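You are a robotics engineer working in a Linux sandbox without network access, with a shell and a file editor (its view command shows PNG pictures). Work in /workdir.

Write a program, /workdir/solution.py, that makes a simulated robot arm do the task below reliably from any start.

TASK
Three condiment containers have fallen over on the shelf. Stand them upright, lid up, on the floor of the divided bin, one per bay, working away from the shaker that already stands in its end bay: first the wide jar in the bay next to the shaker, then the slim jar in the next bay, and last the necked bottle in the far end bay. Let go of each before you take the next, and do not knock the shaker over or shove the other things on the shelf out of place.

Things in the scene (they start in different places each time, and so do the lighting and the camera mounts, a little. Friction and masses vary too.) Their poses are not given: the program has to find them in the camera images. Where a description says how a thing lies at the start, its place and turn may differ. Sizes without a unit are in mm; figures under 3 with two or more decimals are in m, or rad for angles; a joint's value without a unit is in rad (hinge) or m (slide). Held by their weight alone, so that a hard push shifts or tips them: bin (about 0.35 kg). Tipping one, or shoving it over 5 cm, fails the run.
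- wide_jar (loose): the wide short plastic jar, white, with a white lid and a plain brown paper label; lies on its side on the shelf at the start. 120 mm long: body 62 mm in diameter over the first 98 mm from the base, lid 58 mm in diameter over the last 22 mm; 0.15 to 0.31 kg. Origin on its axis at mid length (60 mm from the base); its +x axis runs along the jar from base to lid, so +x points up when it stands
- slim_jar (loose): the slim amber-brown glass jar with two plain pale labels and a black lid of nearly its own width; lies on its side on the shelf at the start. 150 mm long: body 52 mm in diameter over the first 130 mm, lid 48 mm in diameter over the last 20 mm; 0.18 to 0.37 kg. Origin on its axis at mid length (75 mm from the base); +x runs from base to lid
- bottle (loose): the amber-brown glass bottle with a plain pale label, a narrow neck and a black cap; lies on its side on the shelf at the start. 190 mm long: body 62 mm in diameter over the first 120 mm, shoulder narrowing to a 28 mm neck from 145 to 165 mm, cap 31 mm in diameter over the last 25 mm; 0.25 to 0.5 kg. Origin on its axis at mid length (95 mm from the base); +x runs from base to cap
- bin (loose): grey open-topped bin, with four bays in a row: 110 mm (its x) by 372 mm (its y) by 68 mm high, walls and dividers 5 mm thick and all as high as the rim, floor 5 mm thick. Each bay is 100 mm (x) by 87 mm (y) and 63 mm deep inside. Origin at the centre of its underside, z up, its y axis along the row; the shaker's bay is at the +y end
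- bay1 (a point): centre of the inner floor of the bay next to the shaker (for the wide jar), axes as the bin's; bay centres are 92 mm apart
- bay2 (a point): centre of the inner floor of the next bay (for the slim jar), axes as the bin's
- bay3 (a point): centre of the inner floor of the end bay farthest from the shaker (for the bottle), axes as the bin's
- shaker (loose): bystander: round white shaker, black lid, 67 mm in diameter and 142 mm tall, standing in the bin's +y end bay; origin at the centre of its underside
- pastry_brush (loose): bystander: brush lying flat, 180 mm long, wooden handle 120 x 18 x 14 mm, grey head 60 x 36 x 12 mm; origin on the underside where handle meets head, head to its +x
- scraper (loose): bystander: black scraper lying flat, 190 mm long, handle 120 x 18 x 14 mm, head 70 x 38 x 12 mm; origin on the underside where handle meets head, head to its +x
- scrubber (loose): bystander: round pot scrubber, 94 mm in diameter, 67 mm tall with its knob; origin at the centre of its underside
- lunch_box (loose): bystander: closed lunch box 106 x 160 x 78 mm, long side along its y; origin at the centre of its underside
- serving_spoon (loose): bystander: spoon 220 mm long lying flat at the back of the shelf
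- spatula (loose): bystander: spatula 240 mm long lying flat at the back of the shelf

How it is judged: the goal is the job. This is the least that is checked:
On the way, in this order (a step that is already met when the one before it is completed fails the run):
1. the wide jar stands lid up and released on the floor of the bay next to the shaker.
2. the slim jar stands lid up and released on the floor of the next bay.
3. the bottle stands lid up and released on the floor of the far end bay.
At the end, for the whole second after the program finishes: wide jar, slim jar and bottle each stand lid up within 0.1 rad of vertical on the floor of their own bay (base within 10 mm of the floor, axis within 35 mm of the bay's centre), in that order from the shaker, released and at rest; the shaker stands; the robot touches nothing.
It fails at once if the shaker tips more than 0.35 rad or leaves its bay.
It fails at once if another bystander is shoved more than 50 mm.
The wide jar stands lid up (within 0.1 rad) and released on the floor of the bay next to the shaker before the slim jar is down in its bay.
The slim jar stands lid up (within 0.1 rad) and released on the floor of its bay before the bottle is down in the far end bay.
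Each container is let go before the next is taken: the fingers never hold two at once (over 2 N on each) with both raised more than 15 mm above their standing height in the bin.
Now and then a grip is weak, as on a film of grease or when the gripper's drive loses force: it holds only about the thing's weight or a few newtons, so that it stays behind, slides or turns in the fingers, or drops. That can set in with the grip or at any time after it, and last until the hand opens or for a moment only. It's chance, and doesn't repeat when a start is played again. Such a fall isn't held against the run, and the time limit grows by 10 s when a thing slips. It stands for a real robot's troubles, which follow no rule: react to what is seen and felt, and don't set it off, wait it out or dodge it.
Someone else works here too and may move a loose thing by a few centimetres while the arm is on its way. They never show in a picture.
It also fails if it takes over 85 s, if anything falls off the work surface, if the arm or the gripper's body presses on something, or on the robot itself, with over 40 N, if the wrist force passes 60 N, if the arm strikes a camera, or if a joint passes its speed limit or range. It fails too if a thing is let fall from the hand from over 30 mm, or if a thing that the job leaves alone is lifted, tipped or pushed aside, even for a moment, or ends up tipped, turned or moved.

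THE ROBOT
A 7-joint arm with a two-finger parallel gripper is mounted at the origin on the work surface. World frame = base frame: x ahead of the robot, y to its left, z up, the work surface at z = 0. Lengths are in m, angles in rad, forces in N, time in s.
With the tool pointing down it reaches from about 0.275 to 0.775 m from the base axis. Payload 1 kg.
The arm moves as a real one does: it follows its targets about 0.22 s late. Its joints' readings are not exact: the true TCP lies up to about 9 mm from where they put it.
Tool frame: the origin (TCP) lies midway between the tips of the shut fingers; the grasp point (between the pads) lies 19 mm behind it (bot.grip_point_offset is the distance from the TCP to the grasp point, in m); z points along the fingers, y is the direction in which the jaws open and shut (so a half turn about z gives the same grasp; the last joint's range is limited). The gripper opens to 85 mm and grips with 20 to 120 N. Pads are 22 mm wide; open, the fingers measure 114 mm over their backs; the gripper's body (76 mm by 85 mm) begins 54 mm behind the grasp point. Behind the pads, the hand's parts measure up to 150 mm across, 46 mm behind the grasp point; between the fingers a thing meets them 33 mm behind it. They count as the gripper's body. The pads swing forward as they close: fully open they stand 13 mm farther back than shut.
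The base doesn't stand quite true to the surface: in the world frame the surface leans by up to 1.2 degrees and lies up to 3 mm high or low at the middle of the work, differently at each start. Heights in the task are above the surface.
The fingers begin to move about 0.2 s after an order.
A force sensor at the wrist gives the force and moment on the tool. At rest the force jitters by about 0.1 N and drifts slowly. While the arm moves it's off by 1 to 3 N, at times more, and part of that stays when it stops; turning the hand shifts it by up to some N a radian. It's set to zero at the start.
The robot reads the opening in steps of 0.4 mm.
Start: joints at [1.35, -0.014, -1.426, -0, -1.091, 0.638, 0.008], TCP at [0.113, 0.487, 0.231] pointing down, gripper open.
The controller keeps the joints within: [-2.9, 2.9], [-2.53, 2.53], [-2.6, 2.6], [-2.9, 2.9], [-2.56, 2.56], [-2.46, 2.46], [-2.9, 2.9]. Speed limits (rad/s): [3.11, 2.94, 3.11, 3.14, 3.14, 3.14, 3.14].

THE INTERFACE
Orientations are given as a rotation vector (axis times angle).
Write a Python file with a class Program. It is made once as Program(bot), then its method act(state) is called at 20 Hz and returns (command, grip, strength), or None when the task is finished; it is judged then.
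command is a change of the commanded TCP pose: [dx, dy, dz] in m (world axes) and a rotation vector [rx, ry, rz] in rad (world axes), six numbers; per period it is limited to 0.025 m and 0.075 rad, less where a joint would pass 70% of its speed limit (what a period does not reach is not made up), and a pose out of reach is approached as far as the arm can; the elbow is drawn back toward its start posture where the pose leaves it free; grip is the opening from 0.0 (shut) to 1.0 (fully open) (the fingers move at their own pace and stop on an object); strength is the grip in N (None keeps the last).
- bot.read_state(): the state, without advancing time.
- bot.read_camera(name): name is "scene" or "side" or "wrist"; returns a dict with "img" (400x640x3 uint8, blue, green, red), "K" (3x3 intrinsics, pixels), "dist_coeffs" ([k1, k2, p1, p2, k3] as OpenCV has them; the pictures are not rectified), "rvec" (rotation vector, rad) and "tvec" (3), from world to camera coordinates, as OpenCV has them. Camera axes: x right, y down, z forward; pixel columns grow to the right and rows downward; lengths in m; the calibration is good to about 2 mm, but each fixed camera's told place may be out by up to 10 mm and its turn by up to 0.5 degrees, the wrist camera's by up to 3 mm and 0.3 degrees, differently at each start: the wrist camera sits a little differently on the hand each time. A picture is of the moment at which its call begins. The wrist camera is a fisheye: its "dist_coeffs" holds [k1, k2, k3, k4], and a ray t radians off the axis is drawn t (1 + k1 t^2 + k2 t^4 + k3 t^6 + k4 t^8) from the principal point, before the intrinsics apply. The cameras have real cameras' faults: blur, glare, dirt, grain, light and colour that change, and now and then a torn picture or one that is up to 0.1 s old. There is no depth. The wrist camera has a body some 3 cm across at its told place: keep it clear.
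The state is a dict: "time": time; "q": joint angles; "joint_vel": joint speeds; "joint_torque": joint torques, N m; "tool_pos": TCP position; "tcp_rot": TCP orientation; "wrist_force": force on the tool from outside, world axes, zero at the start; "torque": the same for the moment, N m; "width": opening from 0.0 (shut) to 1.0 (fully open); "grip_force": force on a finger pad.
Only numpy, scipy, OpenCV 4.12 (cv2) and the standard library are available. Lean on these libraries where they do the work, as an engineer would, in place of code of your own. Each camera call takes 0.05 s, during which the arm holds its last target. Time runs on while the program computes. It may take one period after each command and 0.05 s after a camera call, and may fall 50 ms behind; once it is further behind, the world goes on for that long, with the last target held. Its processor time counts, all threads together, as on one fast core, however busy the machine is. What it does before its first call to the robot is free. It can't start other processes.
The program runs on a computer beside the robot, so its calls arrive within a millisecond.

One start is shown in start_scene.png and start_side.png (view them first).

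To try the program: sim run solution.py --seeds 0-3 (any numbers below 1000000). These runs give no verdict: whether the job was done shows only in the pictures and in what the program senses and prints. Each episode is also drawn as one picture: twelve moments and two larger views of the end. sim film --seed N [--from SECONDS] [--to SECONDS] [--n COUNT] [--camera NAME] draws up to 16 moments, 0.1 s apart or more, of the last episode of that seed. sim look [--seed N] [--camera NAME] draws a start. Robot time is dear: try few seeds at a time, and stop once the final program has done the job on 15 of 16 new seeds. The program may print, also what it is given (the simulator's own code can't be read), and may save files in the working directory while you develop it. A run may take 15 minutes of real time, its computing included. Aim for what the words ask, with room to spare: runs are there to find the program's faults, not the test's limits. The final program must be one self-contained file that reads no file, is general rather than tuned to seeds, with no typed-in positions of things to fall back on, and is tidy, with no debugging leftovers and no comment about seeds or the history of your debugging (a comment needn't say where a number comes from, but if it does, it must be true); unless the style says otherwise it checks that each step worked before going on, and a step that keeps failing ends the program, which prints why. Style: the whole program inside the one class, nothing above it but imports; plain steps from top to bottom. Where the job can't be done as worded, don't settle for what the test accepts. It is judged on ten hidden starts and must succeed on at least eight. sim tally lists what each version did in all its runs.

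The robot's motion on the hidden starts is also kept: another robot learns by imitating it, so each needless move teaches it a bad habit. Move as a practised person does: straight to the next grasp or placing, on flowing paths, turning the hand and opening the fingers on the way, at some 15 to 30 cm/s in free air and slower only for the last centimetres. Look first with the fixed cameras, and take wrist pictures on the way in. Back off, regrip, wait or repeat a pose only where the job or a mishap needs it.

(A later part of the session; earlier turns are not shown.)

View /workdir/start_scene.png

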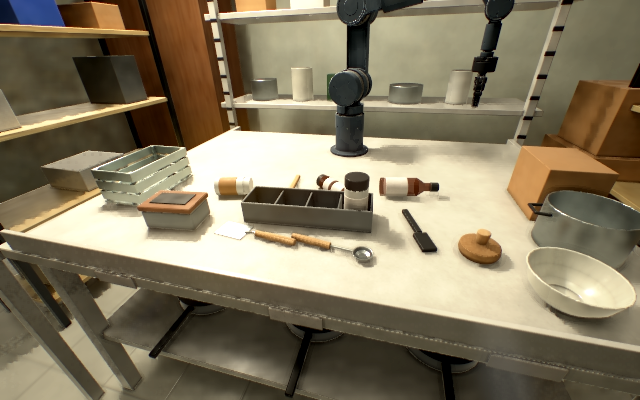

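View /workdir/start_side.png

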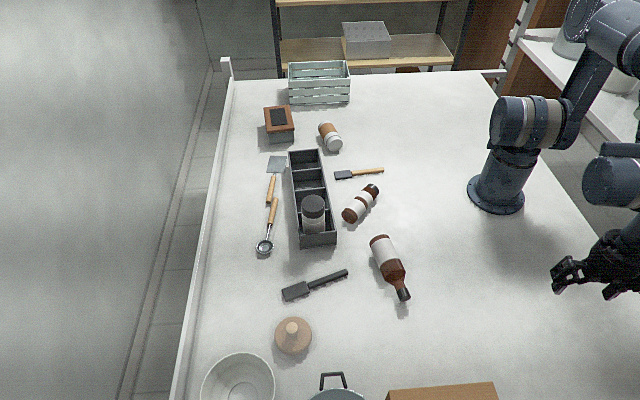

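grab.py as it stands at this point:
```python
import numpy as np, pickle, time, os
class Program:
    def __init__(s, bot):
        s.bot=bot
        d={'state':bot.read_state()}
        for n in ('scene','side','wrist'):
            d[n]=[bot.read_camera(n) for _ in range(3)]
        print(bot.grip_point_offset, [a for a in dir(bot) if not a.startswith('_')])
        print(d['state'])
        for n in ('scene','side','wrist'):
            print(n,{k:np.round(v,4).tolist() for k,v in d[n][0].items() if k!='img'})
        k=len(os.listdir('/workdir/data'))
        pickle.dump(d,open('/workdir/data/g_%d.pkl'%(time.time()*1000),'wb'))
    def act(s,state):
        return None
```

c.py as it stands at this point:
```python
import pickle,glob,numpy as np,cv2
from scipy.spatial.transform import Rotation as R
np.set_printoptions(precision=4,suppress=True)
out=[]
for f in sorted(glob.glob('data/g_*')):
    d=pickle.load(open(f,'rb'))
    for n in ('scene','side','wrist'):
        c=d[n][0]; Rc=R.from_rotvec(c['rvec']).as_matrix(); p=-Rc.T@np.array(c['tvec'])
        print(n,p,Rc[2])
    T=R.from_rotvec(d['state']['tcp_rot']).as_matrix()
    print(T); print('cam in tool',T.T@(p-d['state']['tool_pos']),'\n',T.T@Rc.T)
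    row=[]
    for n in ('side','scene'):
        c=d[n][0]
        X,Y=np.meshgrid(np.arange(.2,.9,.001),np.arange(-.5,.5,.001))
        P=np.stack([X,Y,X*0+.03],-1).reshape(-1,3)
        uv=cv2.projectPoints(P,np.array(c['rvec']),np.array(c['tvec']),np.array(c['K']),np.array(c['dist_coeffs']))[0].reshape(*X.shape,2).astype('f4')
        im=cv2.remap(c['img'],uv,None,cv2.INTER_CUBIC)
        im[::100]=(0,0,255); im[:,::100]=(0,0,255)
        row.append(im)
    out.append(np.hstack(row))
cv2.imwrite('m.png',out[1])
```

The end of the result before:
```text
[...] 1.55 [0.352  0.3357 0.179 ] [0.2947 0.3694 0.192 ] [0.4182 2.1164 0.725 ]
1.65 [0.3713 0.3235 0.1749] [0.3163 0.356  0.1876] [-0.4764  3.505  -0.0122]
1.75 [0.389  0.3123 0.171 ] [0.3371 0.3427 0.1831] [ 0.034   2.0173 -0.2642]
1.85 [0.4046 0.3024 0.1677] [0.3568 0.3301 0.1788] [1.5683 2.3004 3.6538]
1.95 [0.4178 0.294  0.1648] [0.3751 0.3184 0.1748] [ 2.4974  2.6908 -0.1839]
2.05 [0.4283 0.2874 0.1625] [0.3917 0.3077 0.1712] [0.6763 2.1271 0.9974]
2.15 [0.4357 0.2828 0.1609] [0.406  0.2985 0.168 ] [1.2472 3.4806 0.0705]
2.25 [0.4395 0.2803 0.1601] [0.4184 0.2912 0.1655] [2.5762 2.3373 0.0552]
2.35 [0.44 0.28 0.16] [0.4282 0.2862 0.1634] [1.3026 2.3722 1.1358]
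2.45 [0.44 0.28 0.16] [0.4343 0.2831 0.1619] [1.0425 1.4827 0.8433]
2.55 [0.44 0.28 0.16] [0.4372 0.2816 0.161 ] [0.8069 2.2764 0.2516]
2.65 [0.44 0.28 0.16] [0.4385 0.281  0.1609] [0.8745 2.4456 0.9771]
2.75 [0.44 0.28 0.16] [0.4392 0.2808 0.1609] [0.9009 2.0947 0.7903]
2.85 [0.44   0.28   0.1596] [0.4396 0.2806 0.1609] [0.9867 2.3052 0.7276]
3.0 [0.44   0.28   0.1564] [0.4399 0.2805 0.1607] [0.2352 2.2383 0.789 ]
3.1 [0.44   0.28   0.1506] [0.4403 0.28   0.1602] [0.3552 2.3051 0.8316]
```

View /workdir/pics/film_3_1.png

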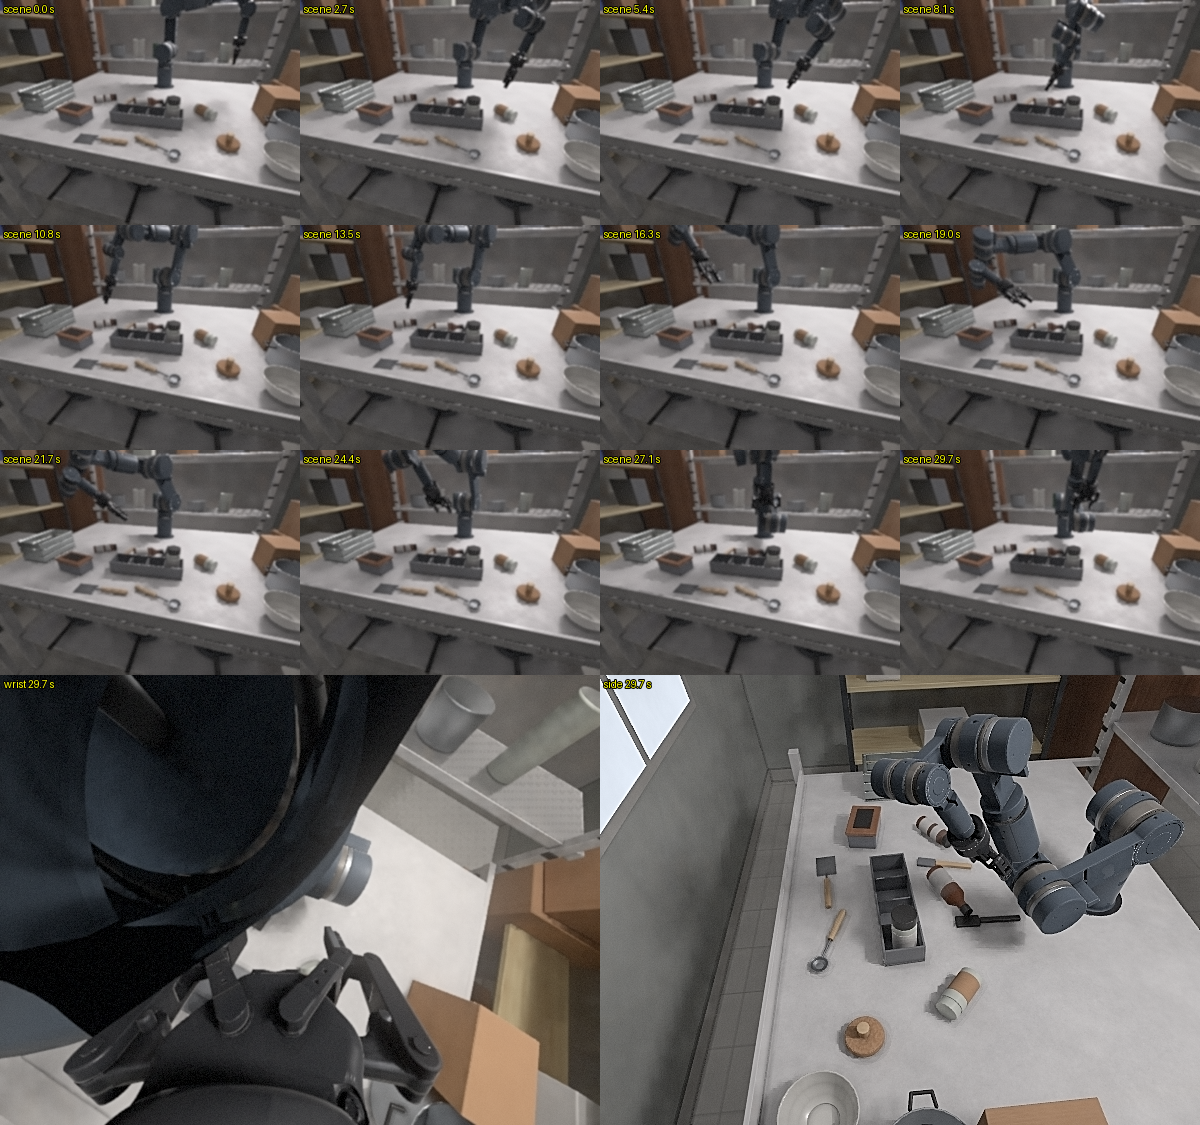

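```bash
cd /workdir; rm data/g_*; cat > grab.py <<'E'
import pickle, time
class Program:
    def __init__(s, bot):
        d={'state':bot.read_state()}
        for n in ('scene','side','wrist'):
            d[n]=bot.read_camera(n)
        pickle.dump(d,open('/workdir/data/g_%d.pkl'%(time.time()*1000),'wb'))
    def act(s,state):
        return None
E
for s in $(seq 0 29); do sim run grab.py --seeds $s >/dev/null; mv data/g_*.pkl data/s_$(printf %02d $s).pkl; done; ls data
```

```bash
cd /workdir; cat > kin2.py <<'E'
import pickle,glob,numpy as np
from scipy.spatial.transform import Rotation as R
np.set_printoptions(precision=4,suppress=True,linewidth=150)
l,p=pickle.load(open(sorted(glob.glob('data/e_*'))[0],'rb'))
AX=np.array([[0,0,1],[0,1,0],[0,-1,0],[0,0,1],[0,-1,0],[0,1,0],[0,0,1.]])
OFF=np.array([[0,0,0],[0,0,.289],[0,0,.292],[0,.0078,0],[0,0,.4312],[0,0,.1314],[0,-.0117,.3124]])
def fk(q):
    Rm=np.eye(3);p=np.zeros(3);ps=[];ax=[]
    for i in range(7):
        p=p+Rm@OFF[i];ps.append(p);ax.append(Rm@AX[i]);Rm=Rm@R.from_rotvec(AX[i]*q[i]).as_matrix()
    J=np.r_[np.cross(ax,p-np.array(ps)).T,np.array(ax).T]
    return p,Rm@np.diag([-1,-1,1]),J
q0=np.array([1.35, -0.014, -1.426, -0, -1.091, 0.638, 0.008])
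for i in range(0,len(l),12):
    s=l[i][0];P,Rm,J=fk(s['q']);n=np.linalg.svd(J)[2][-1];n*=np.sign(n[4])
    print(i,np.abs(P-s['tool_pos']).max().round(5),s['q'],n@(s['q']-q0))
E
python3 kin2.py
```

```text
e_1799217858550.pkl
s_00.pkl
s_01.pkl
s_02.pkl
s_03.pkl
s_04.pkl
s_05.pkl
s_06.pkl
s_07.pkl
s_08.pkl
s_09.pkl
s_10.pkl
s_11.pkl
s_12.pkl
s_13.pkl
s_14.pkl
s_15.pkl
s_16.pkl
s_17.pkl
s_18.pkl
s_19.pkl
s_20.pkl
s_21.pkl
s_22.pkl
s_23.pkl
s_24.pkl
s_25.pkl
s_26.pkl
s_27.pkl
s_28.pkl
s_29.pkl
```

```text
0 8e-05 [ 1.3496 -0.0137 -1.4268  0.     -1.0915  0.6384  0.0076] 0.00010849151255847573
12 9e-05 [ 1.2871 -0.0145 -1.4374 -0.0035 -1.1012  0.6418 -0.077 ] -0.0008005225770636049
24 0.0001 [ 1.0644  0.024  -1.4478 -0.0549 -1.112   0.6683 -0.3825] 0.0025665884102842322
36 0.0001 [ 0.8455  0.1628 -1.3816 -0.1571 -1.0706  0.7109 -0.6972] 0.0023844993807244984
48 0.0001 [ 0.7543  0.263  -1.3155 -0.2182 -1.0276  0.738  -0.835 ] 0.0011554261585065334
60 0.0001 [ 0.7523  0.2755 -1.3102 -0.2276 -1.0231  0.7423 -0.8367] 0.0020609642428738857
72 9e-05 [ 0.8186  0.4159 -1.2743 -0.3088 -0.9955  0.7867 -0.7674] 0.00024078728600147146
84 8e-05 [ 0.8367  0.4637 -1.2582 -0.3341 -0.9856  0.8047 -0.7454] -1.2474407060423154e-05
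96 8e-05 [ 0.8072  0.3824 -1.3221 -0.3469 -1.0216  0.7771 -0.7813] 0.0031085215028227916
108 8e-05 [ 0.6958  0.1447 -1.4762 -0.3904 -1.1237  0.7118 -0.9173] 0.01112463616273545
120 8e-05 [ 0.6318  0.0439 -1.5279 -0.4139 -1.1679  0.6884 -0.9994] 0.013510556938846058
132 8e-05 [ 0.6161  0.0305 -1.551  -0.4171 -1.1687  0.6713 -1.0104] 0.01566773193517286
144 8e-05 [ 0.4895 -0.0385 -1.7154 -0.4397 -1.1619  0.544  -1.0864] 0.028182785705936637
156 8e-05 [ 0.3642 -0.0677 -1.8313 -0.4632 -1.1301  0.4407 -1.1603] 0.04497328869985849
168 8e-05 [ 0.3533 -0.0712 -1.8407 -0.4654 -1.1253  0.4333 -1.1704] 0.04918190296272819
180 8e-05 [ 0.2163 -0.189  -1.9202 -0.4764 -1.1265  0.3392 -1.4296] 0.06845612437306159
192 7e-05 [-0.1555 -0.309  -1.9629 -0.3887 -1.0948  0.1897 -2.0594] 0.07564269728302705
204 0.0001 [-0.4821 -0.2674 -1.8722 -0.2069 -1.026   0.1572 -2.6106] 0.02202668861952391
216 0.0001 [-0.5192 -0.246  -1.8491 -0.1736 -1.0113  0.1653 -2.6824] 0.012039502296394345
228 0.0001 [-0.4969 -0.2666 -1.9474 -0.2149 -0.9771  0.0866 -2.6289] 0.04935586409861907
240 9e-05 [-0.4695 -0.2825 -2.0435 -0.2705 -0.9346  0.0129 -2.5593] 0.11071739431199794
252 9e-05 [-0.4692 -0.2799 -2.0275 -0.2563 -0.931   0.0413 -2.5575] 0.11329707004312028
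264 0.0001 [-0.504  -0.1422 -1.7527 -0.1021 -0.9864  0.2893 -2.5356] 0.019394069267916154
276 0.00011 [-0.5774  0.0949 -1.3519  0.1156 -1.0373  0.6612 -2.3981] -0.010976208912550384
288 0.00011 [-0.6544  0.288  -1.0647  0.3431 -1.0479  0.9558 -2.1888] -0.01694932895905131
300 0.00011 [-0.685   0.3464 -0.9903  0.4412 -1.0422  1.0505 -2.0909] -0.013920020956960912
312 0.00011 [-0.6856  0.3548 -0.9897  0.4593 -1.036   1.057  -2.0828] -0.008538205332729736
324 0.00011 [-0.6659  0.4344 -1.002   0.5983 -1.0112  1.0682 -2.0393] 0.005780937794815856
336 0.00011 [-0.6287  0.5552 -1.0178  0.7821 -0.9725  1.0709 -2.003 ] 0.0229133728620058
348 0.00011 [-0.6042  0.6251 -1.0208  0.8752 -0.9515  1.071  -1.9945] 0.03050339533754917
360 0.00011 [-0.6034  0.6326 -1.0207  0.8789 -0.9513  1.0692 -1.9958] 0.028818912699568787
372 0.00011 [-0.645   0.7234 -0.9596  0.8496 -0.9242  1.1051 -2.0531] 0.028670232700608044
384 0.00012 [-0.6872  0.8382 -0.8751  0.8184 -0.8809  1.1591 -2.1098] 0.03037483903272492
396 0.00012 [-0.6922  0.8529 -0.864   0.8143 -0.8715  1.1696 -2.1175] 0.03500588980852873
408 0.00011 [-0.6705  0.8276 -0.8355  0.7725 -0.8978  1.2126 -2.1498] 0.02457681141861277
420 0.0001 [-0.5993  0.7472 -0.7707  0.6604 -0.9675  1.3148 -2.2503] 0.000464272479606286
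432 9e-05 [-0.5224  0.6678 -0.7286  0.5495 -1.0207  1.3972 -2.3622] -0.005986803897855892
444 9e-05 [-0.505   0.6453 -0.728   0.5237 -1.0171  1.4235 -2.3895] 0.014854848890739701
456 9e-05 [-0.4712  0.6296 -0.748   0.4814 -1.0098  1.4268 -2.4541] 0.0415974166137966
468 9e-05 [-0.3379  0.5705 -0.8035  0.3237 -1.0473  1.3644 -2.6879] 0.025630185698133075
480 0.0001 [-0.191   0.6468 -0.626   0.1838 -1.4438  1.0154 -2.8906] -0.6051030302429843
492 0.0001 [-0.1142  1.3506  0.5614  0.2048 -2.0269  0.8678 -2.8995] 1.4831314223316447
504 0.0001 [-0.099   1.5184  0.8486  0.2267 -1.9533  1.0535 -2.8995] 1.335621452985023
516 0.0001 [-0.0784  1.7784  1.2109  0.2659 -1.5301  1.5792 -2.8995] 1.638017548321798
528 0.00011 [ 0.055   1.9296  1.4107  0.3928 -1.2744  1.8963 -2.8995] 1.9220752929602942
540 0.0001 [ 0.1933  1.9299  1.4417  0.5346 -1.3181  1.9098 -2.8995] 1.9320387368152272
552 9e-05 [ 0.2326  1.9267  1.4482  0.5765 -1.3269  1.9165 -2.8995] 1.9353178396708295
```

```bash
cd /workdir; cat > c.py <<'E'
import pickle,glob,numpy as np,cv2
row=[]
for f in sorted(glob.glob('data/s_*')):
    d=pickle.load(open(f,'rb'))
    c=d['side']
    X,Y=np.meshgrid(np.arange(.22,.8,.002),np.arange(-.52,.5,.002))
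    P=np.stack([X,Y,X*0+.015],-1).reshape(-1,3)
    uv=cv2.projectPoints(P,np.array(c['rvec']),np.array(c['tvec']),np.array(c['K']),np.array(c['dist_coeffs']))[0].reshape(*X.shape,2).astype('f4')
    im=cv2.remap(c['img'],uv,None,cv2.INTER_CUBIC)
    im[10::50,::3]=(0,0,255); im[::3,40::50]=(0,0,255)
    cv2.putText(im,f[-6:-4],(3,25),0,.7,(255,0,0),2)
    row.append(im)
cv2.imwrite('m.png',np.vstack([np.hstack(row[i:i+6]) for i in (0,6,12)]))
cv2.imwrite('m2.png',np.vstack([np.hstack(row[i:i+6]) for i in (18,24)]))
l,p=pickle.load(open(sorted(glob.glob('data/e_*'))[0],'rb'))
im=[cv2.resize((255*(p[i][2]['img']/255)**.55).astype('u1'),None,fx=1.5,fy=1.5,interpolation=cv2.INTER_CUBIC) for i in (4,6,8,11)]
cv2.imwrite('m3.png',np.vstack([np.hstack(im[:2]),np.hstack(im[2:])]))
E
python3 c.py
```

View /workdir/m.png

View /workdir/m2.png

View /workdir/m3.png

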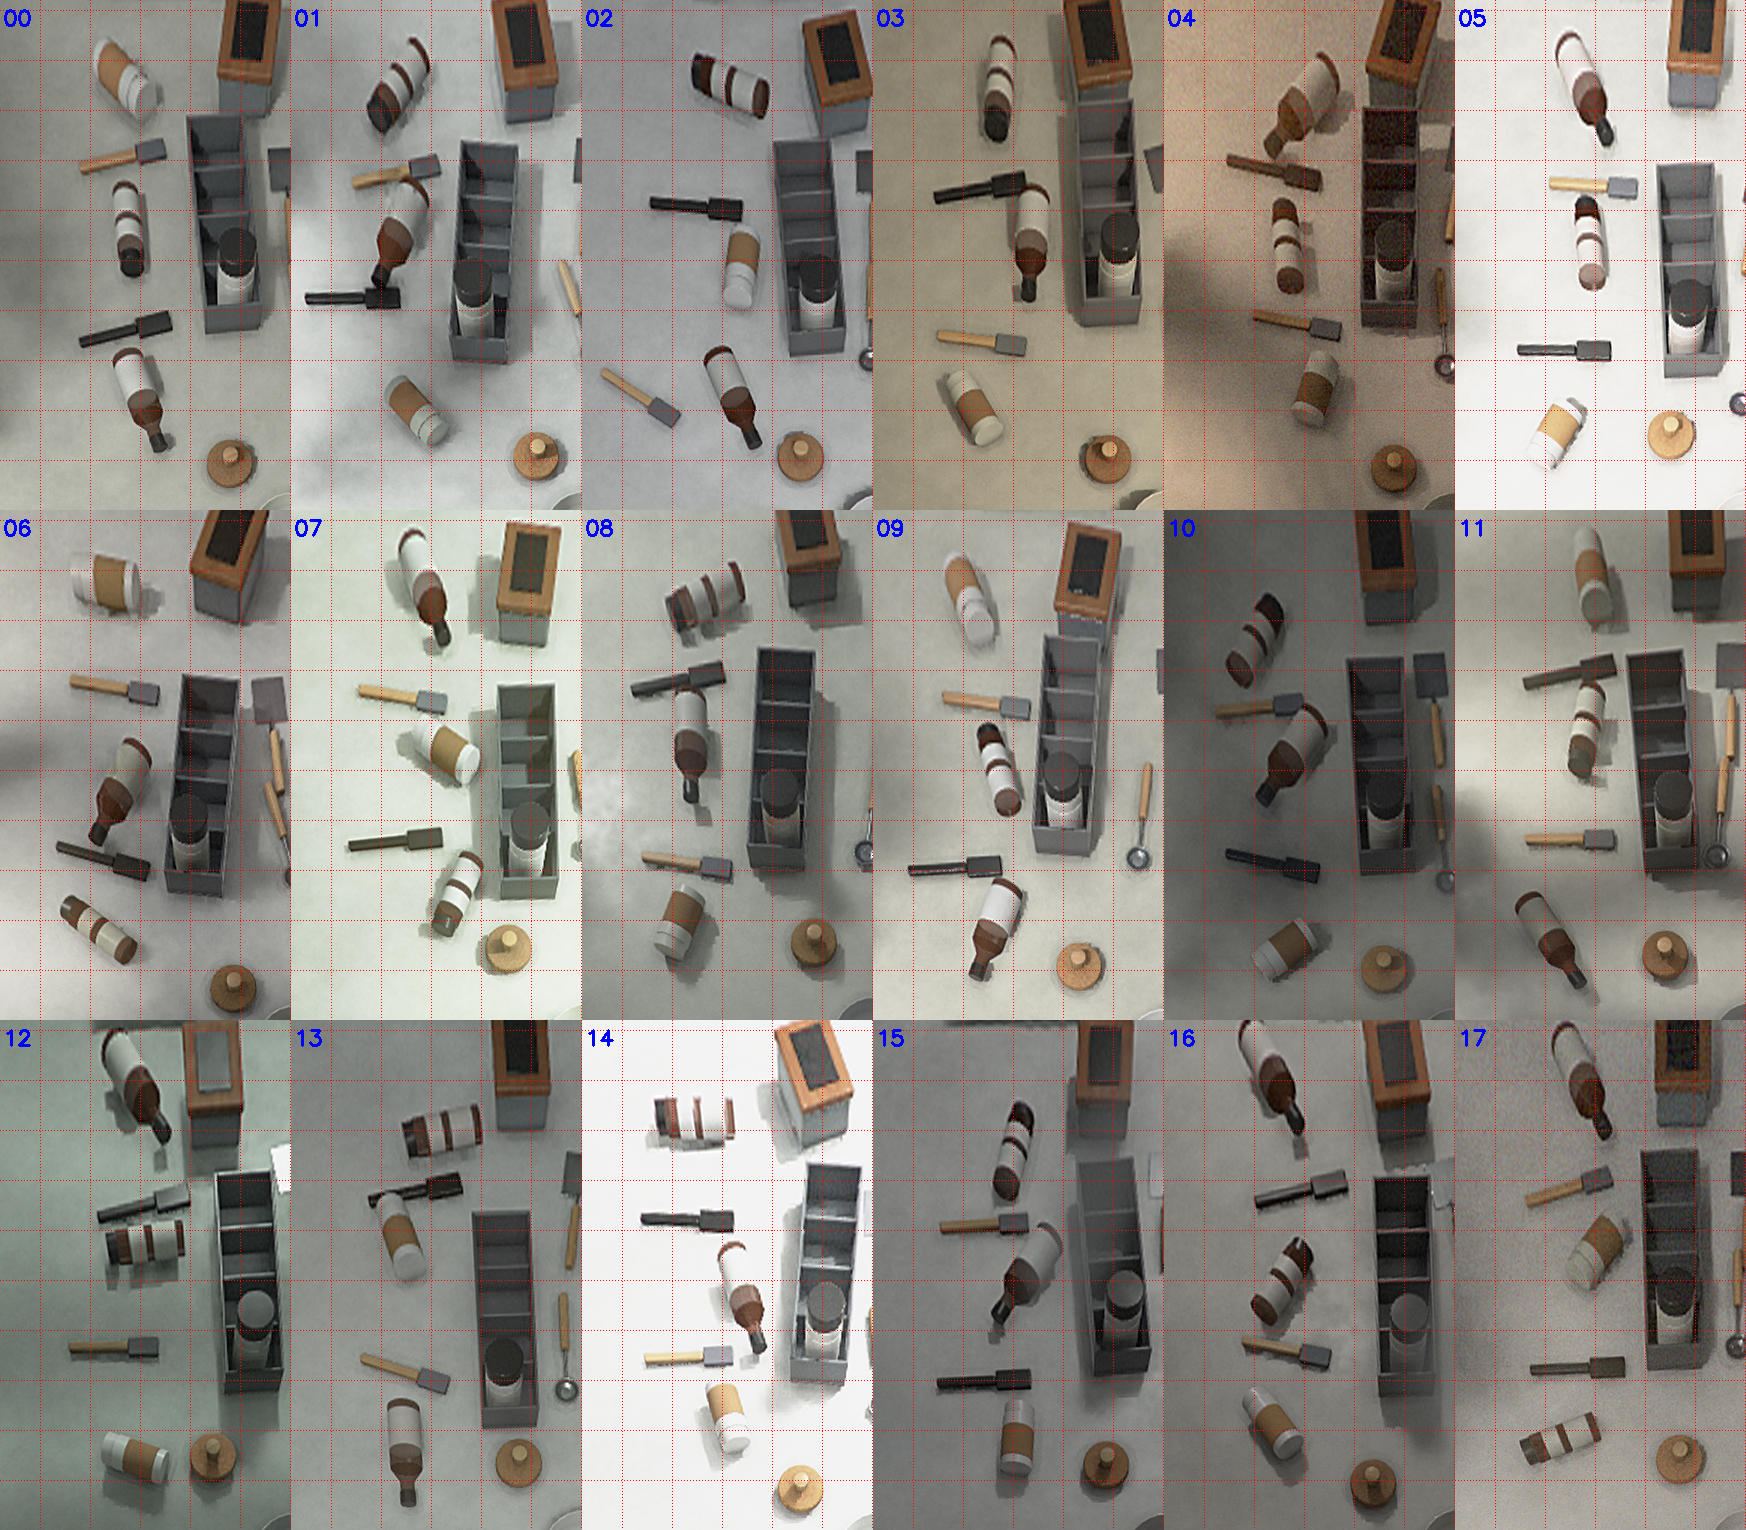

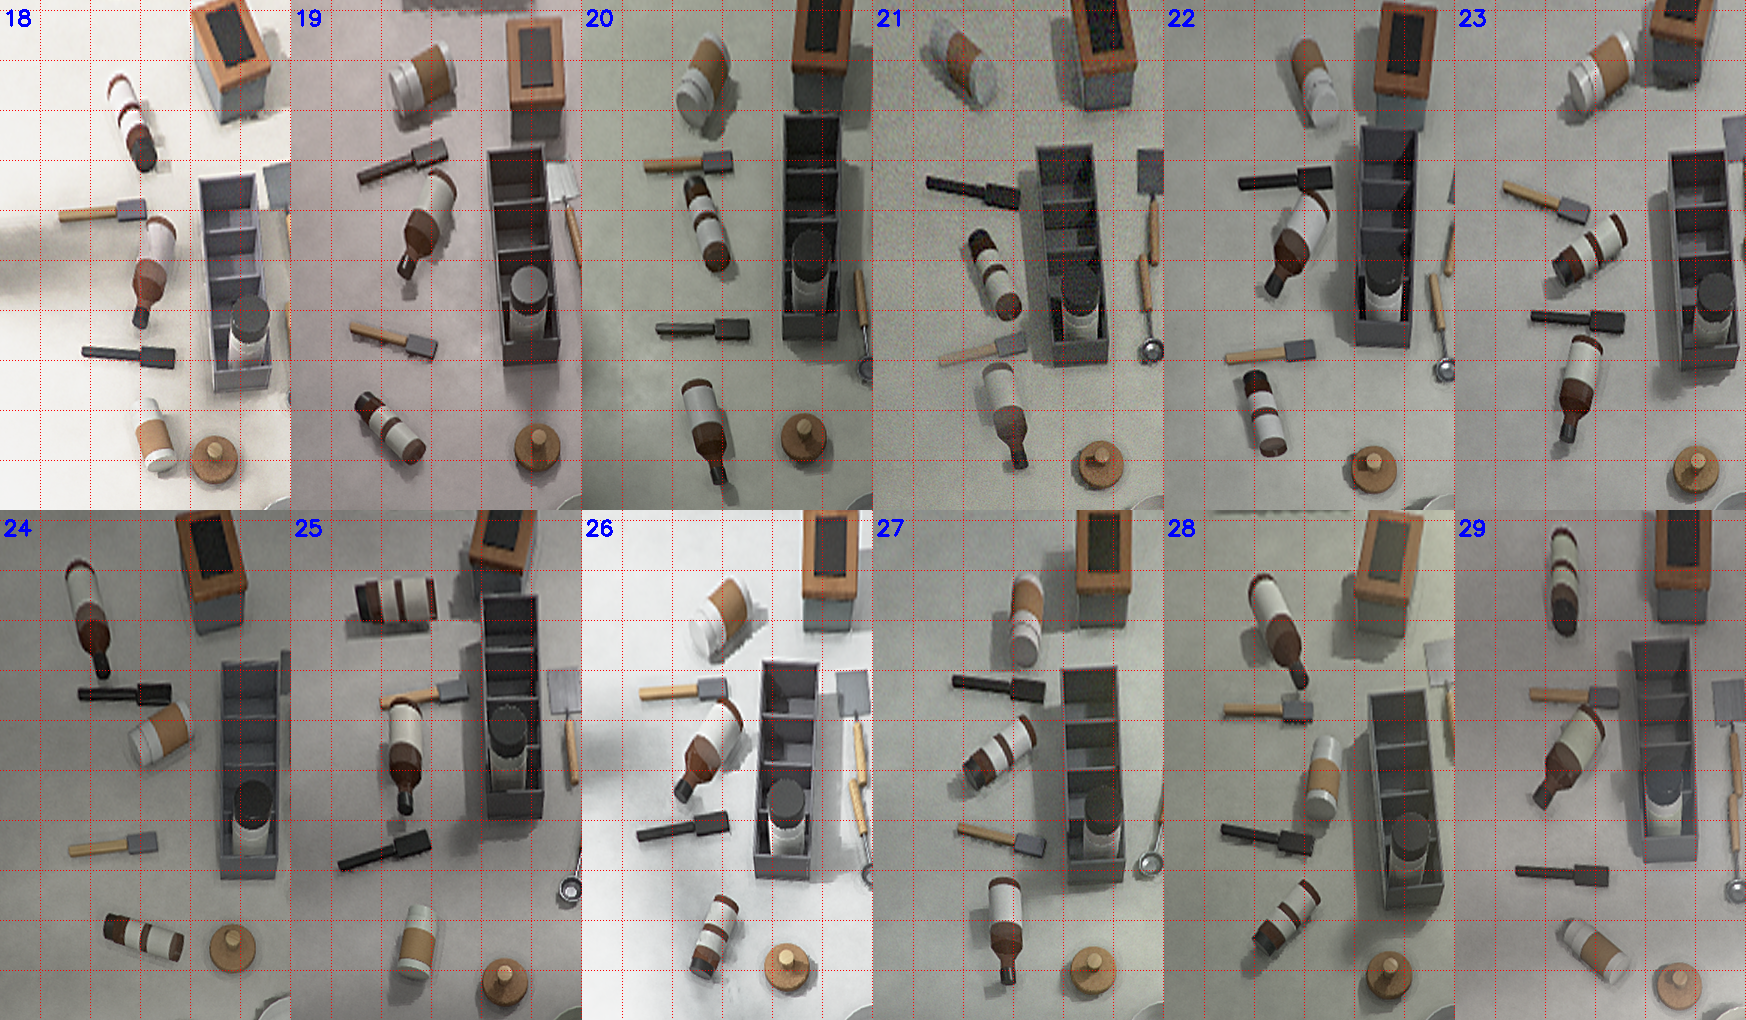

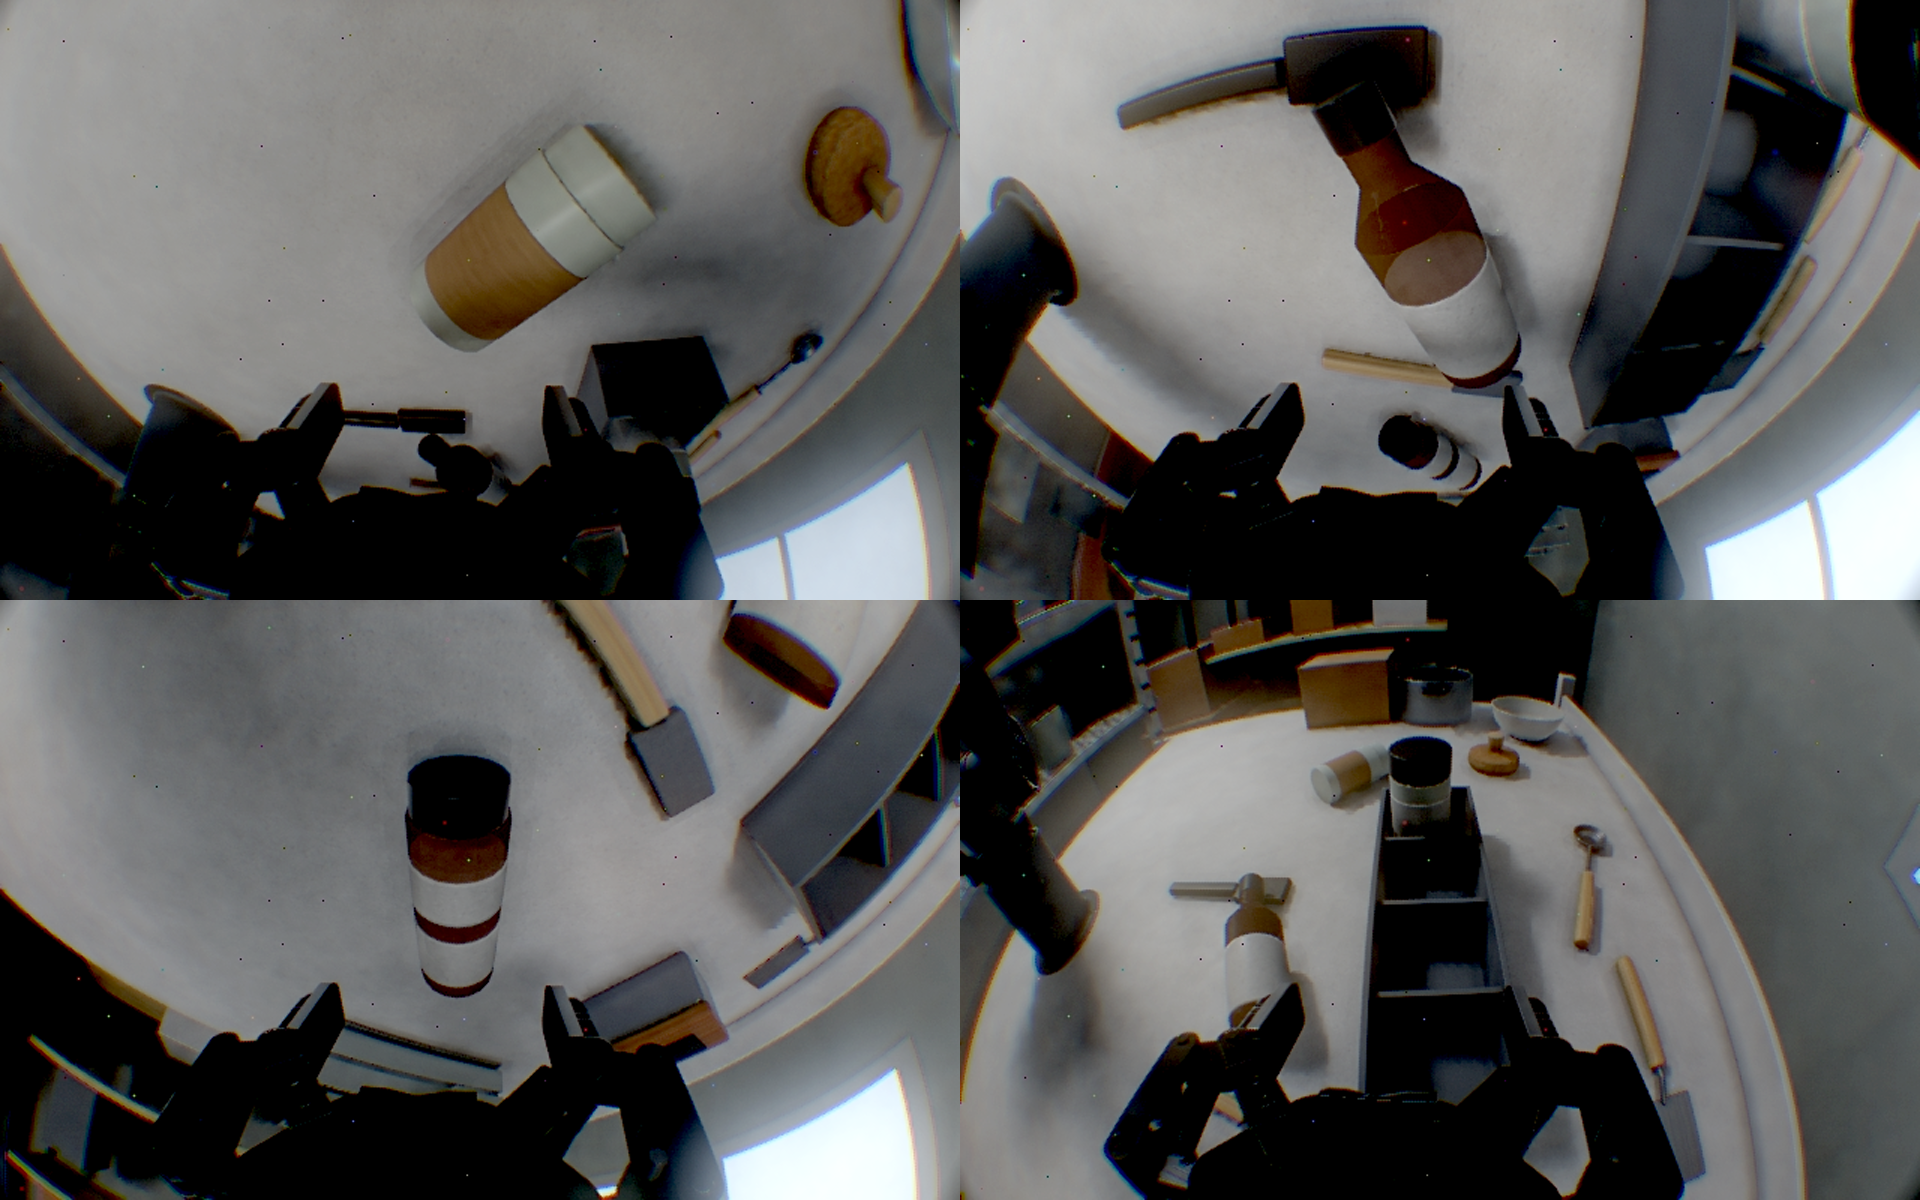

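```bash
cd /workdir; cat > kin3.py <<'E'
exec(open('kin2.py').read().split('for i in range(0,len')[0])
import cv2
def rot(psi,th): return R.from_euler('ZYX',[psi,th,np.pi]).as_matrix()
def ik(a,b,q):
    for u in np.r_[np.linspace(0,1,40),np.ones(10)]:
        t=a+(b-a)*u;P,Rm,J=fk(q);e=np.r_[t[:3]-P,R.from_matrix(rot(*t[3:])@Rm.T).as_rotvec()]
        Ji=np.linalg.pinv(J);q=q+Ji@e+.2*(np.eye(7)-Ji@J)@(q0-q)
    return q
a=np.array([.113,.487,.231,1.342,0])
print(rot(0,.5))
np.set_printoptions(precision=2)
for x,y in((.38,0),(.44,0),(.42,.3),(.42,-.33)):
  for lid in (np.pi/2,2.3,np.pi,4,4.7):
    for t in (.5,.7):
      print(x,y,round(lid,1),t,'B',ik(a,np.array([x,y,.02,lid-np.pi,-t]),q0),'A',ik(a,np.array([x,y,.02,(lid+np.pi-np.arctan2(y,x))%(2*np.pi)-np.pi+np.arctan2(y,x),t]),q0))
for x,y in((.55,.05),(.66,-.18)):
  for d in(-.6,0,.6):
    for t in (.87,1.1): print('place',x,y,d,t,'A',ik(a,np.array([x,y,.085,np.pi/2-d,-t]),q0),'B',ik(a,np.array([x,y,.085,-np.pi/2-d,t]),q0))
d=pickle.load(open('data/s_05.pkl','rb'));c=d['wrist'];s=d['state']
im=cv2.resize((255*(c['img']/255)**.5).astype('u1'),None,fx=3,fy=3,interpolation=cv2.INTER_CUBIC)
def pr(P):
    P=R.from_rotvec(s['tcp_rot']).apply(P)+s['tool_pos']
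    return (cv2.fisheye.projectPoints(P[None],np.array(c['rvec']),np.array(c['tvec']),np.array(c['K']),np.array(c['dist_coeffs']))[0][0]*3+1).astype(int)
for sg in(1,-1):
    cv2.polylines(im,[pr([[x,sg*.0425,z] for x,z in((.011,-.0132),(-.011,-.0132),(-.011,-.0507),(.011,-.0507))])],True,(0,0,255))
    cv2.polylines(im,[pr([[.0195,sg*.0132,-.1017],[.0195,sg*.0502,-.0577]])],False,(0,255,0))
    cv2.polylines(im,[pr([[.0135,sg*.0502,-.0577],[.0135,sg*.068,-.064],[.0135,sg*.062,-.1115]])],False,(0,255,255))
for z,col in((-.0727,(255,0,0)),(-.0876,(255,0,255))):
    cv2.polylines(im,[pr([[.038*np.cos(t),.0425*np.sin(t),z] for t in np.linspace(0,6.28,40)])],True,col)
cv2.imwrite('m.png',im[600:,200:1700])
E
python3 kin3.py
```

View /workdir/m.png

```text
[[ 0.8776  0.     -0.4794]
 [-0.     -1.     -0.    ]
 [-0.4794  0.     -0.8776]]
0.38 0 1.6 0.5 B [ 0.5  -0.04 -2.02 -0.44 -1.06  0.38  2.19] A [ 0.51 -0.01 -1.99 -0.44 -1.12  0.32 -0.95]
0.38 0 1.6 0.7 B [ 0.63  0.13 -1.95 -0.55 -1.06  0.47  2.36] A [ 0.64  0.15 -1.93 -0.55 -1.12  0.42 -0.78]
0.38 0 2.3 0.5 B [ 0.58 -0.5  -2.41 -0.53 -1.07  0.14  1.61] A [ 0.6  -0.38 -2.32 -0.54 -1.25 -0.07 -1.5 ]
0.38 0 2.3 0.7 B [ 0.82 -0.49 -2.51 -0.73 -1.03  0.25  1.94] A [ 0.85 -0.31 -2.4  -0.74 -1.28 -0.03 -1.13]
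0.38 0 3.1 0.5 B [ 0.03 -0.83 -2.55 -0.02 -1.28 -0.35  0.03] A [ 0.03 -0.84 -2.55 -0.02 -1.27 -0.34  3.17]
0.38 0 3.1 0.7 B [ 0.08 -0.95 -2.68 -0.08 -1.48 -0.78  0.12] A [-0.5  -0.4  -2.56  0.77 -1.88 -1.42  2.03]
0.38 0 4 0.5 B [-0.55 -0.57 -2.43  0.52 -0.96  0.28 -1.58] A [-0.58 -0.43 -2.33  0.53 -1.18  0.04  1.52]
0.38 0 4 0.7 B [-0.78 -0.58 -2.55  0.73 -0.87  0.44 -1.88] A [-0.83 -0.37 -2.4   0.73 -1.2   0.1   1.18]
0.38 0 4.7 0.5 B [-0.49 -0.08 -2.04  0.44 -0.98  0.47 -2.16] A [-0.49 -0.05 -2.01  0.44 -1.06  0.39  0.98]
0.38 0 4.7 0.7 B [-0.62  0.07 -1.98  0.56 -0.97  0.57 -2.33] A [-0.63  0.1  -1.95  0.56 -1.04  0.5   0.81]
0.44 0 1.6 0.5 B [ 0.44  0.13 -1.84 -0.45 -1.01  0.4   2.14] A [ 0.44  0.14 -1.83 -0.45 -1.04  0.37 -1.  ]
0.44 0 1.6 0.7 B [ 0.56  0.28 -1.78 -0.58 -1.03  0.48  2.29] A [ 0.56  0.29 -1.77 -0.58 -1.05  0.46 -0.85]
0.44 0 2.3 0.5 B [ 0.48 -0.28 -2.25 -0.55 -0.96  0.14  1.56] A [ 0.5  -0.21 -2.18 -0.55 -1.11 -0.01 -1.57]
0.44 0 2.3 0.7 B [ 0.68 -0.27 -2.36 -0.78 -0.93  0.22  1.89] A [ 0.71 -0.15 -2.27 -0.78 -1.14  0.   -1.21]
0.44 0 3.1 0.5 B [ 0.02 -0.6  -2.43 -0.01 -1.02 -0.21  0.02] A [ 0.02 -0.6  -2.43 -0.01 -1.02 -0.21  3.17]
0.44 0 3.1 0.7 B [ 0.04 -0.77 -2.6  -0.04 -1.12 -0.51  0.06] A [ 0.04 -0.78 -2.61 -0.04 -1.1  -0.49  3.2 ]
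0.44 0 4 0.5 B [-0.45 -0.33 -2.27  0.54 -0.83  0.29 -1.53] A [-0.47 -0.25 -2.2   0.54 -1.01  0.12  1.59]
0.44 0 4 0.7 B [-0.64 -0.35 -2.39  0.77 -0.73  0.44 -1.84] A [-0.68 -0.22 -2.29  0.77 -1.01  0.17  1.26]
0.44 0 4.7 0.5 B [-0.42  0.09 -1.87  0.46 -0.93  0.48 -2.11] A [-0.43  0.11 -1.85  0.46 -0.97  0.45  1.03]
0.44 0 4.7 0.7 B [-0.55  0.23 -1.81  0.59 -0.93  0.58 -2.27] A [-0.55  0.24 -1.8   0.59 -0.97  0.55  0.87]
0.42 0.3 1.6 0.5 B [ 0.88  0.57 -1.29 -0.31 -0.97  0.7   2.48] A [ 0.88  0.56 -1.31 -0.31 -0.93  0.73 -0.66]
0.42 0.3 1.6 0.7 B [ 0.94  0.75 -1.12 -0.4  -0.98  0.86  2.52] A [ 0.94  0.74 -1.15 -0.4  -0.92  0.91 -0.62]
0.42 0.3 2.3 0.5 B [ 1.01  0.29 -1.68 -0.49 -0.94  0.42  2.  ] A [ 1.01  0.29 -1.68 -0.49 -0.94  0.42 -1.14]
0.42 0.3 2.3 0.7 B [ 1.13  0.4  -1.64 -0.64 -0.96  0.49  2.17] A [ 1.13  0.4  -1.64 -0.64 -0.96  0.49 -0.98]
0.42 0.3 3.1 0.5 B [ 0.96 -0.14 -2.13 -0.52 -0.83  0.08  1.23] A [ 0.98 -0.1  -2.08 -0.52 -0.96 -0.03 -1.9 ]
0.42 0.3 3.1 0.7 B [ 1.12 -0.21 -2.32 -0.85 -0.75  0.13  1.64] A [ 1.17 -0.1  -2.23 -0.86 -1.   -0.1  -1.46]
0.42 0.3 4 0.5 B [ 0.47 -0.29 -2.23  0.27 -0.79 -0.03 -0.55] A [ 0.46 -0.25 -2.18  0.27 -0.9  -0.14  2.59]
0.42 0.3 4 0.7 B [ 0.36 -0.52 -2.52  0.59 -0.55  0.03 -0.9 ] A [ 0.26 -0.31 -2.35  0.69 -1.01 -0.4   2.07]
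0.42 0.3 4.7 0.5 B [ 0.24 -0.01 -1.99  0.55 -0.82  0.28 -1.56] A [ 0.23  0.02 -1.96  0.55 -0.89  0.22  1.58]
0.42 0.3 4.7 0.7 B [ 0.08  0.01 -2.08  0.79 -0.77  0.36 -1.86] A [ 0.06  0.05 -2.03  0.78 -0.89  0.25  1.28]
0.42 -0.33 1.6 0.5 B [-0.28  0.07 -1.92 -0.55 -0.91  0.15  1.54] A [-0.28  0.09 -1.9  -0.55 -0.97  0.1  -1.6 ]
0.42 -0.33 1.6 0.7 B [-0.12  0.1  -2.02 -0.81 -0.91  0.17  1.86] A [-0.11  0.14 -1.98 -0.81 -1.01  0.08 -1.27]
0.42 -0.33 2.3 0.5 B [-0.53 -0.21 -2.16 -0.22 -0.83 -0.12  0.44] A [-0.53 -0.17 -2.12 -0.23 -0.92 -0.2  -2.69]
0.42 -0.33 2.3 0.7 B [-0.41 -0.37 -2.42 -0.58 -0.72 -0.21  0.85] A [-0.32 -0.13 -2.25 -0.72 -1.2  -0.69 -2.07]
0.42 -0.33 3.1 0.5 B [-0.98 -0.11 -2.09  0.52 -0.68  0.25 -1.24] A [-0.99 -0.08 -2.05  0.52 -0.8   0.15  1.89]
0.42 -0.33 3.1 0.7 B [-1.11 -0.19 -2.28  0.84 -0.51  0.38 -1.6 ] A [-1.15 -0.12 -2.2   0.83 -0.75  0.17  1.51]
0.42 -0.33 4 0.5 B [-1.02  0.33 -1.6   0.48 -0.85  0.55 -2.01] A [-1.02  0.33 -1.61  0.48 -0.84  0.55  1.13]
0.42 -0.33 4 0.7 B [-1.13  0.44 -1.56  0.63 -0.85  0.64 -2.16] A [-1.13  0.44 -1.57  0.63 -0.84  0.65  0.98]
0.42 -0.33 4.7 0.5 B [-0.9   0.62 -1.22  0.31 -0.91  0.79 -2.48] A [-0.9   0.6  -1.24  0.31 -0.87  0.82  0.66]
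0.42 -0.33 4.7 0.7 B [-0.96  0.79 -1.05  0.4  -0.9   0.97 -2.51] A [-0.96  0.77 -1.09  0.4  -0.84  1.02  0.63]
place 0.55 0.05 -0.6 0.87 A [-0.29  0.85 -0.92  0.57 -0.94  1.1  -2.38] B [-0.28  0.82 -0.98  0.57 -0.84  1.18  0.75]
place 0.55 0.05 -0.6 1.1 A [-0.34  1.04 -0.78  0.71 -0.92  1.28 -2.36] B [-0.33  1.   -0.86  0.7  -0.78  1.39  0.77]
place 0.55 0.05 0 0.87 A [-0.46  0.47 -1.47  0.76 -0.94  0.72 -2.14] B [-0.45  0.46 -1.48  0.76 -0.9   0.75  1.  ]
place 0.55 0.05 0 1.1 A [-0.54  0.63 -1.41  0.9  -0.96  0.81 -2.24] B [-0.53  0.62 -1.43  0.9  -0.9   0.86  0.9 ]
place 0.55 0.05 0.6 0.87 A [-0.51 -0.03 -2.07  0.95 -0.73  0.47 -1.89] B [-0.53  0.02 -2.02  0.95 -0.88  0.34  1.24]
place 0.55 0.05 0.6 1.1 A [-0.62  0.09 -2.12  1.17 -0.73  0.58 -2.17] B [-0.66  0.15 -2.07  1.16 -0.9   0.43  0.96]
place 0.66 -0.18 -0.6 0.87 A [-0.46  1.27 -0.39  0.46 -0.27  1.95 -2.51] B [-0.46  1.45 -0.12  0.5  -0.28  2.02  0.68]
place 0.66 -0.18 -0.6 1.1 A [-0.55  1.84  0.59  0.97 -0.58  2.12 -1.95] B [-16.88 -10.74  -9.58  18.1    9.49   5.85  -2.87]
place 0.66 -0.18 0 0.87 A [-0.64  1.1  -0.6   0.72 -0.69  1.26 -2.11] B [-0.62  1.06 -0.67  0.72 -0.57  1.34  1.02]
place 0.66 -0.18 0 1.1 A [-0.68  1.28 -0.46  0.91 -0.61  1.46 -2.09] B [-0.67  1.24 -0.54  0.9  -0.49  1.55  1.04]
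place 0.66 -0.18 0.6 0.87 A [-0.73  0.63 -1.28  0.87 -0.79  0.66 -1.91] B [-0.72  0.61 -1.31  0.87 -0.71  0.73  1.22]
place 0.66 -0.18 0.6 1.1 A [-0.82  0.74 -1.28  1.06 -0.81  0.73 -2.06] B [-0.81  0.72 -1.31  1.06 -0.73  0.8   1.07]
```

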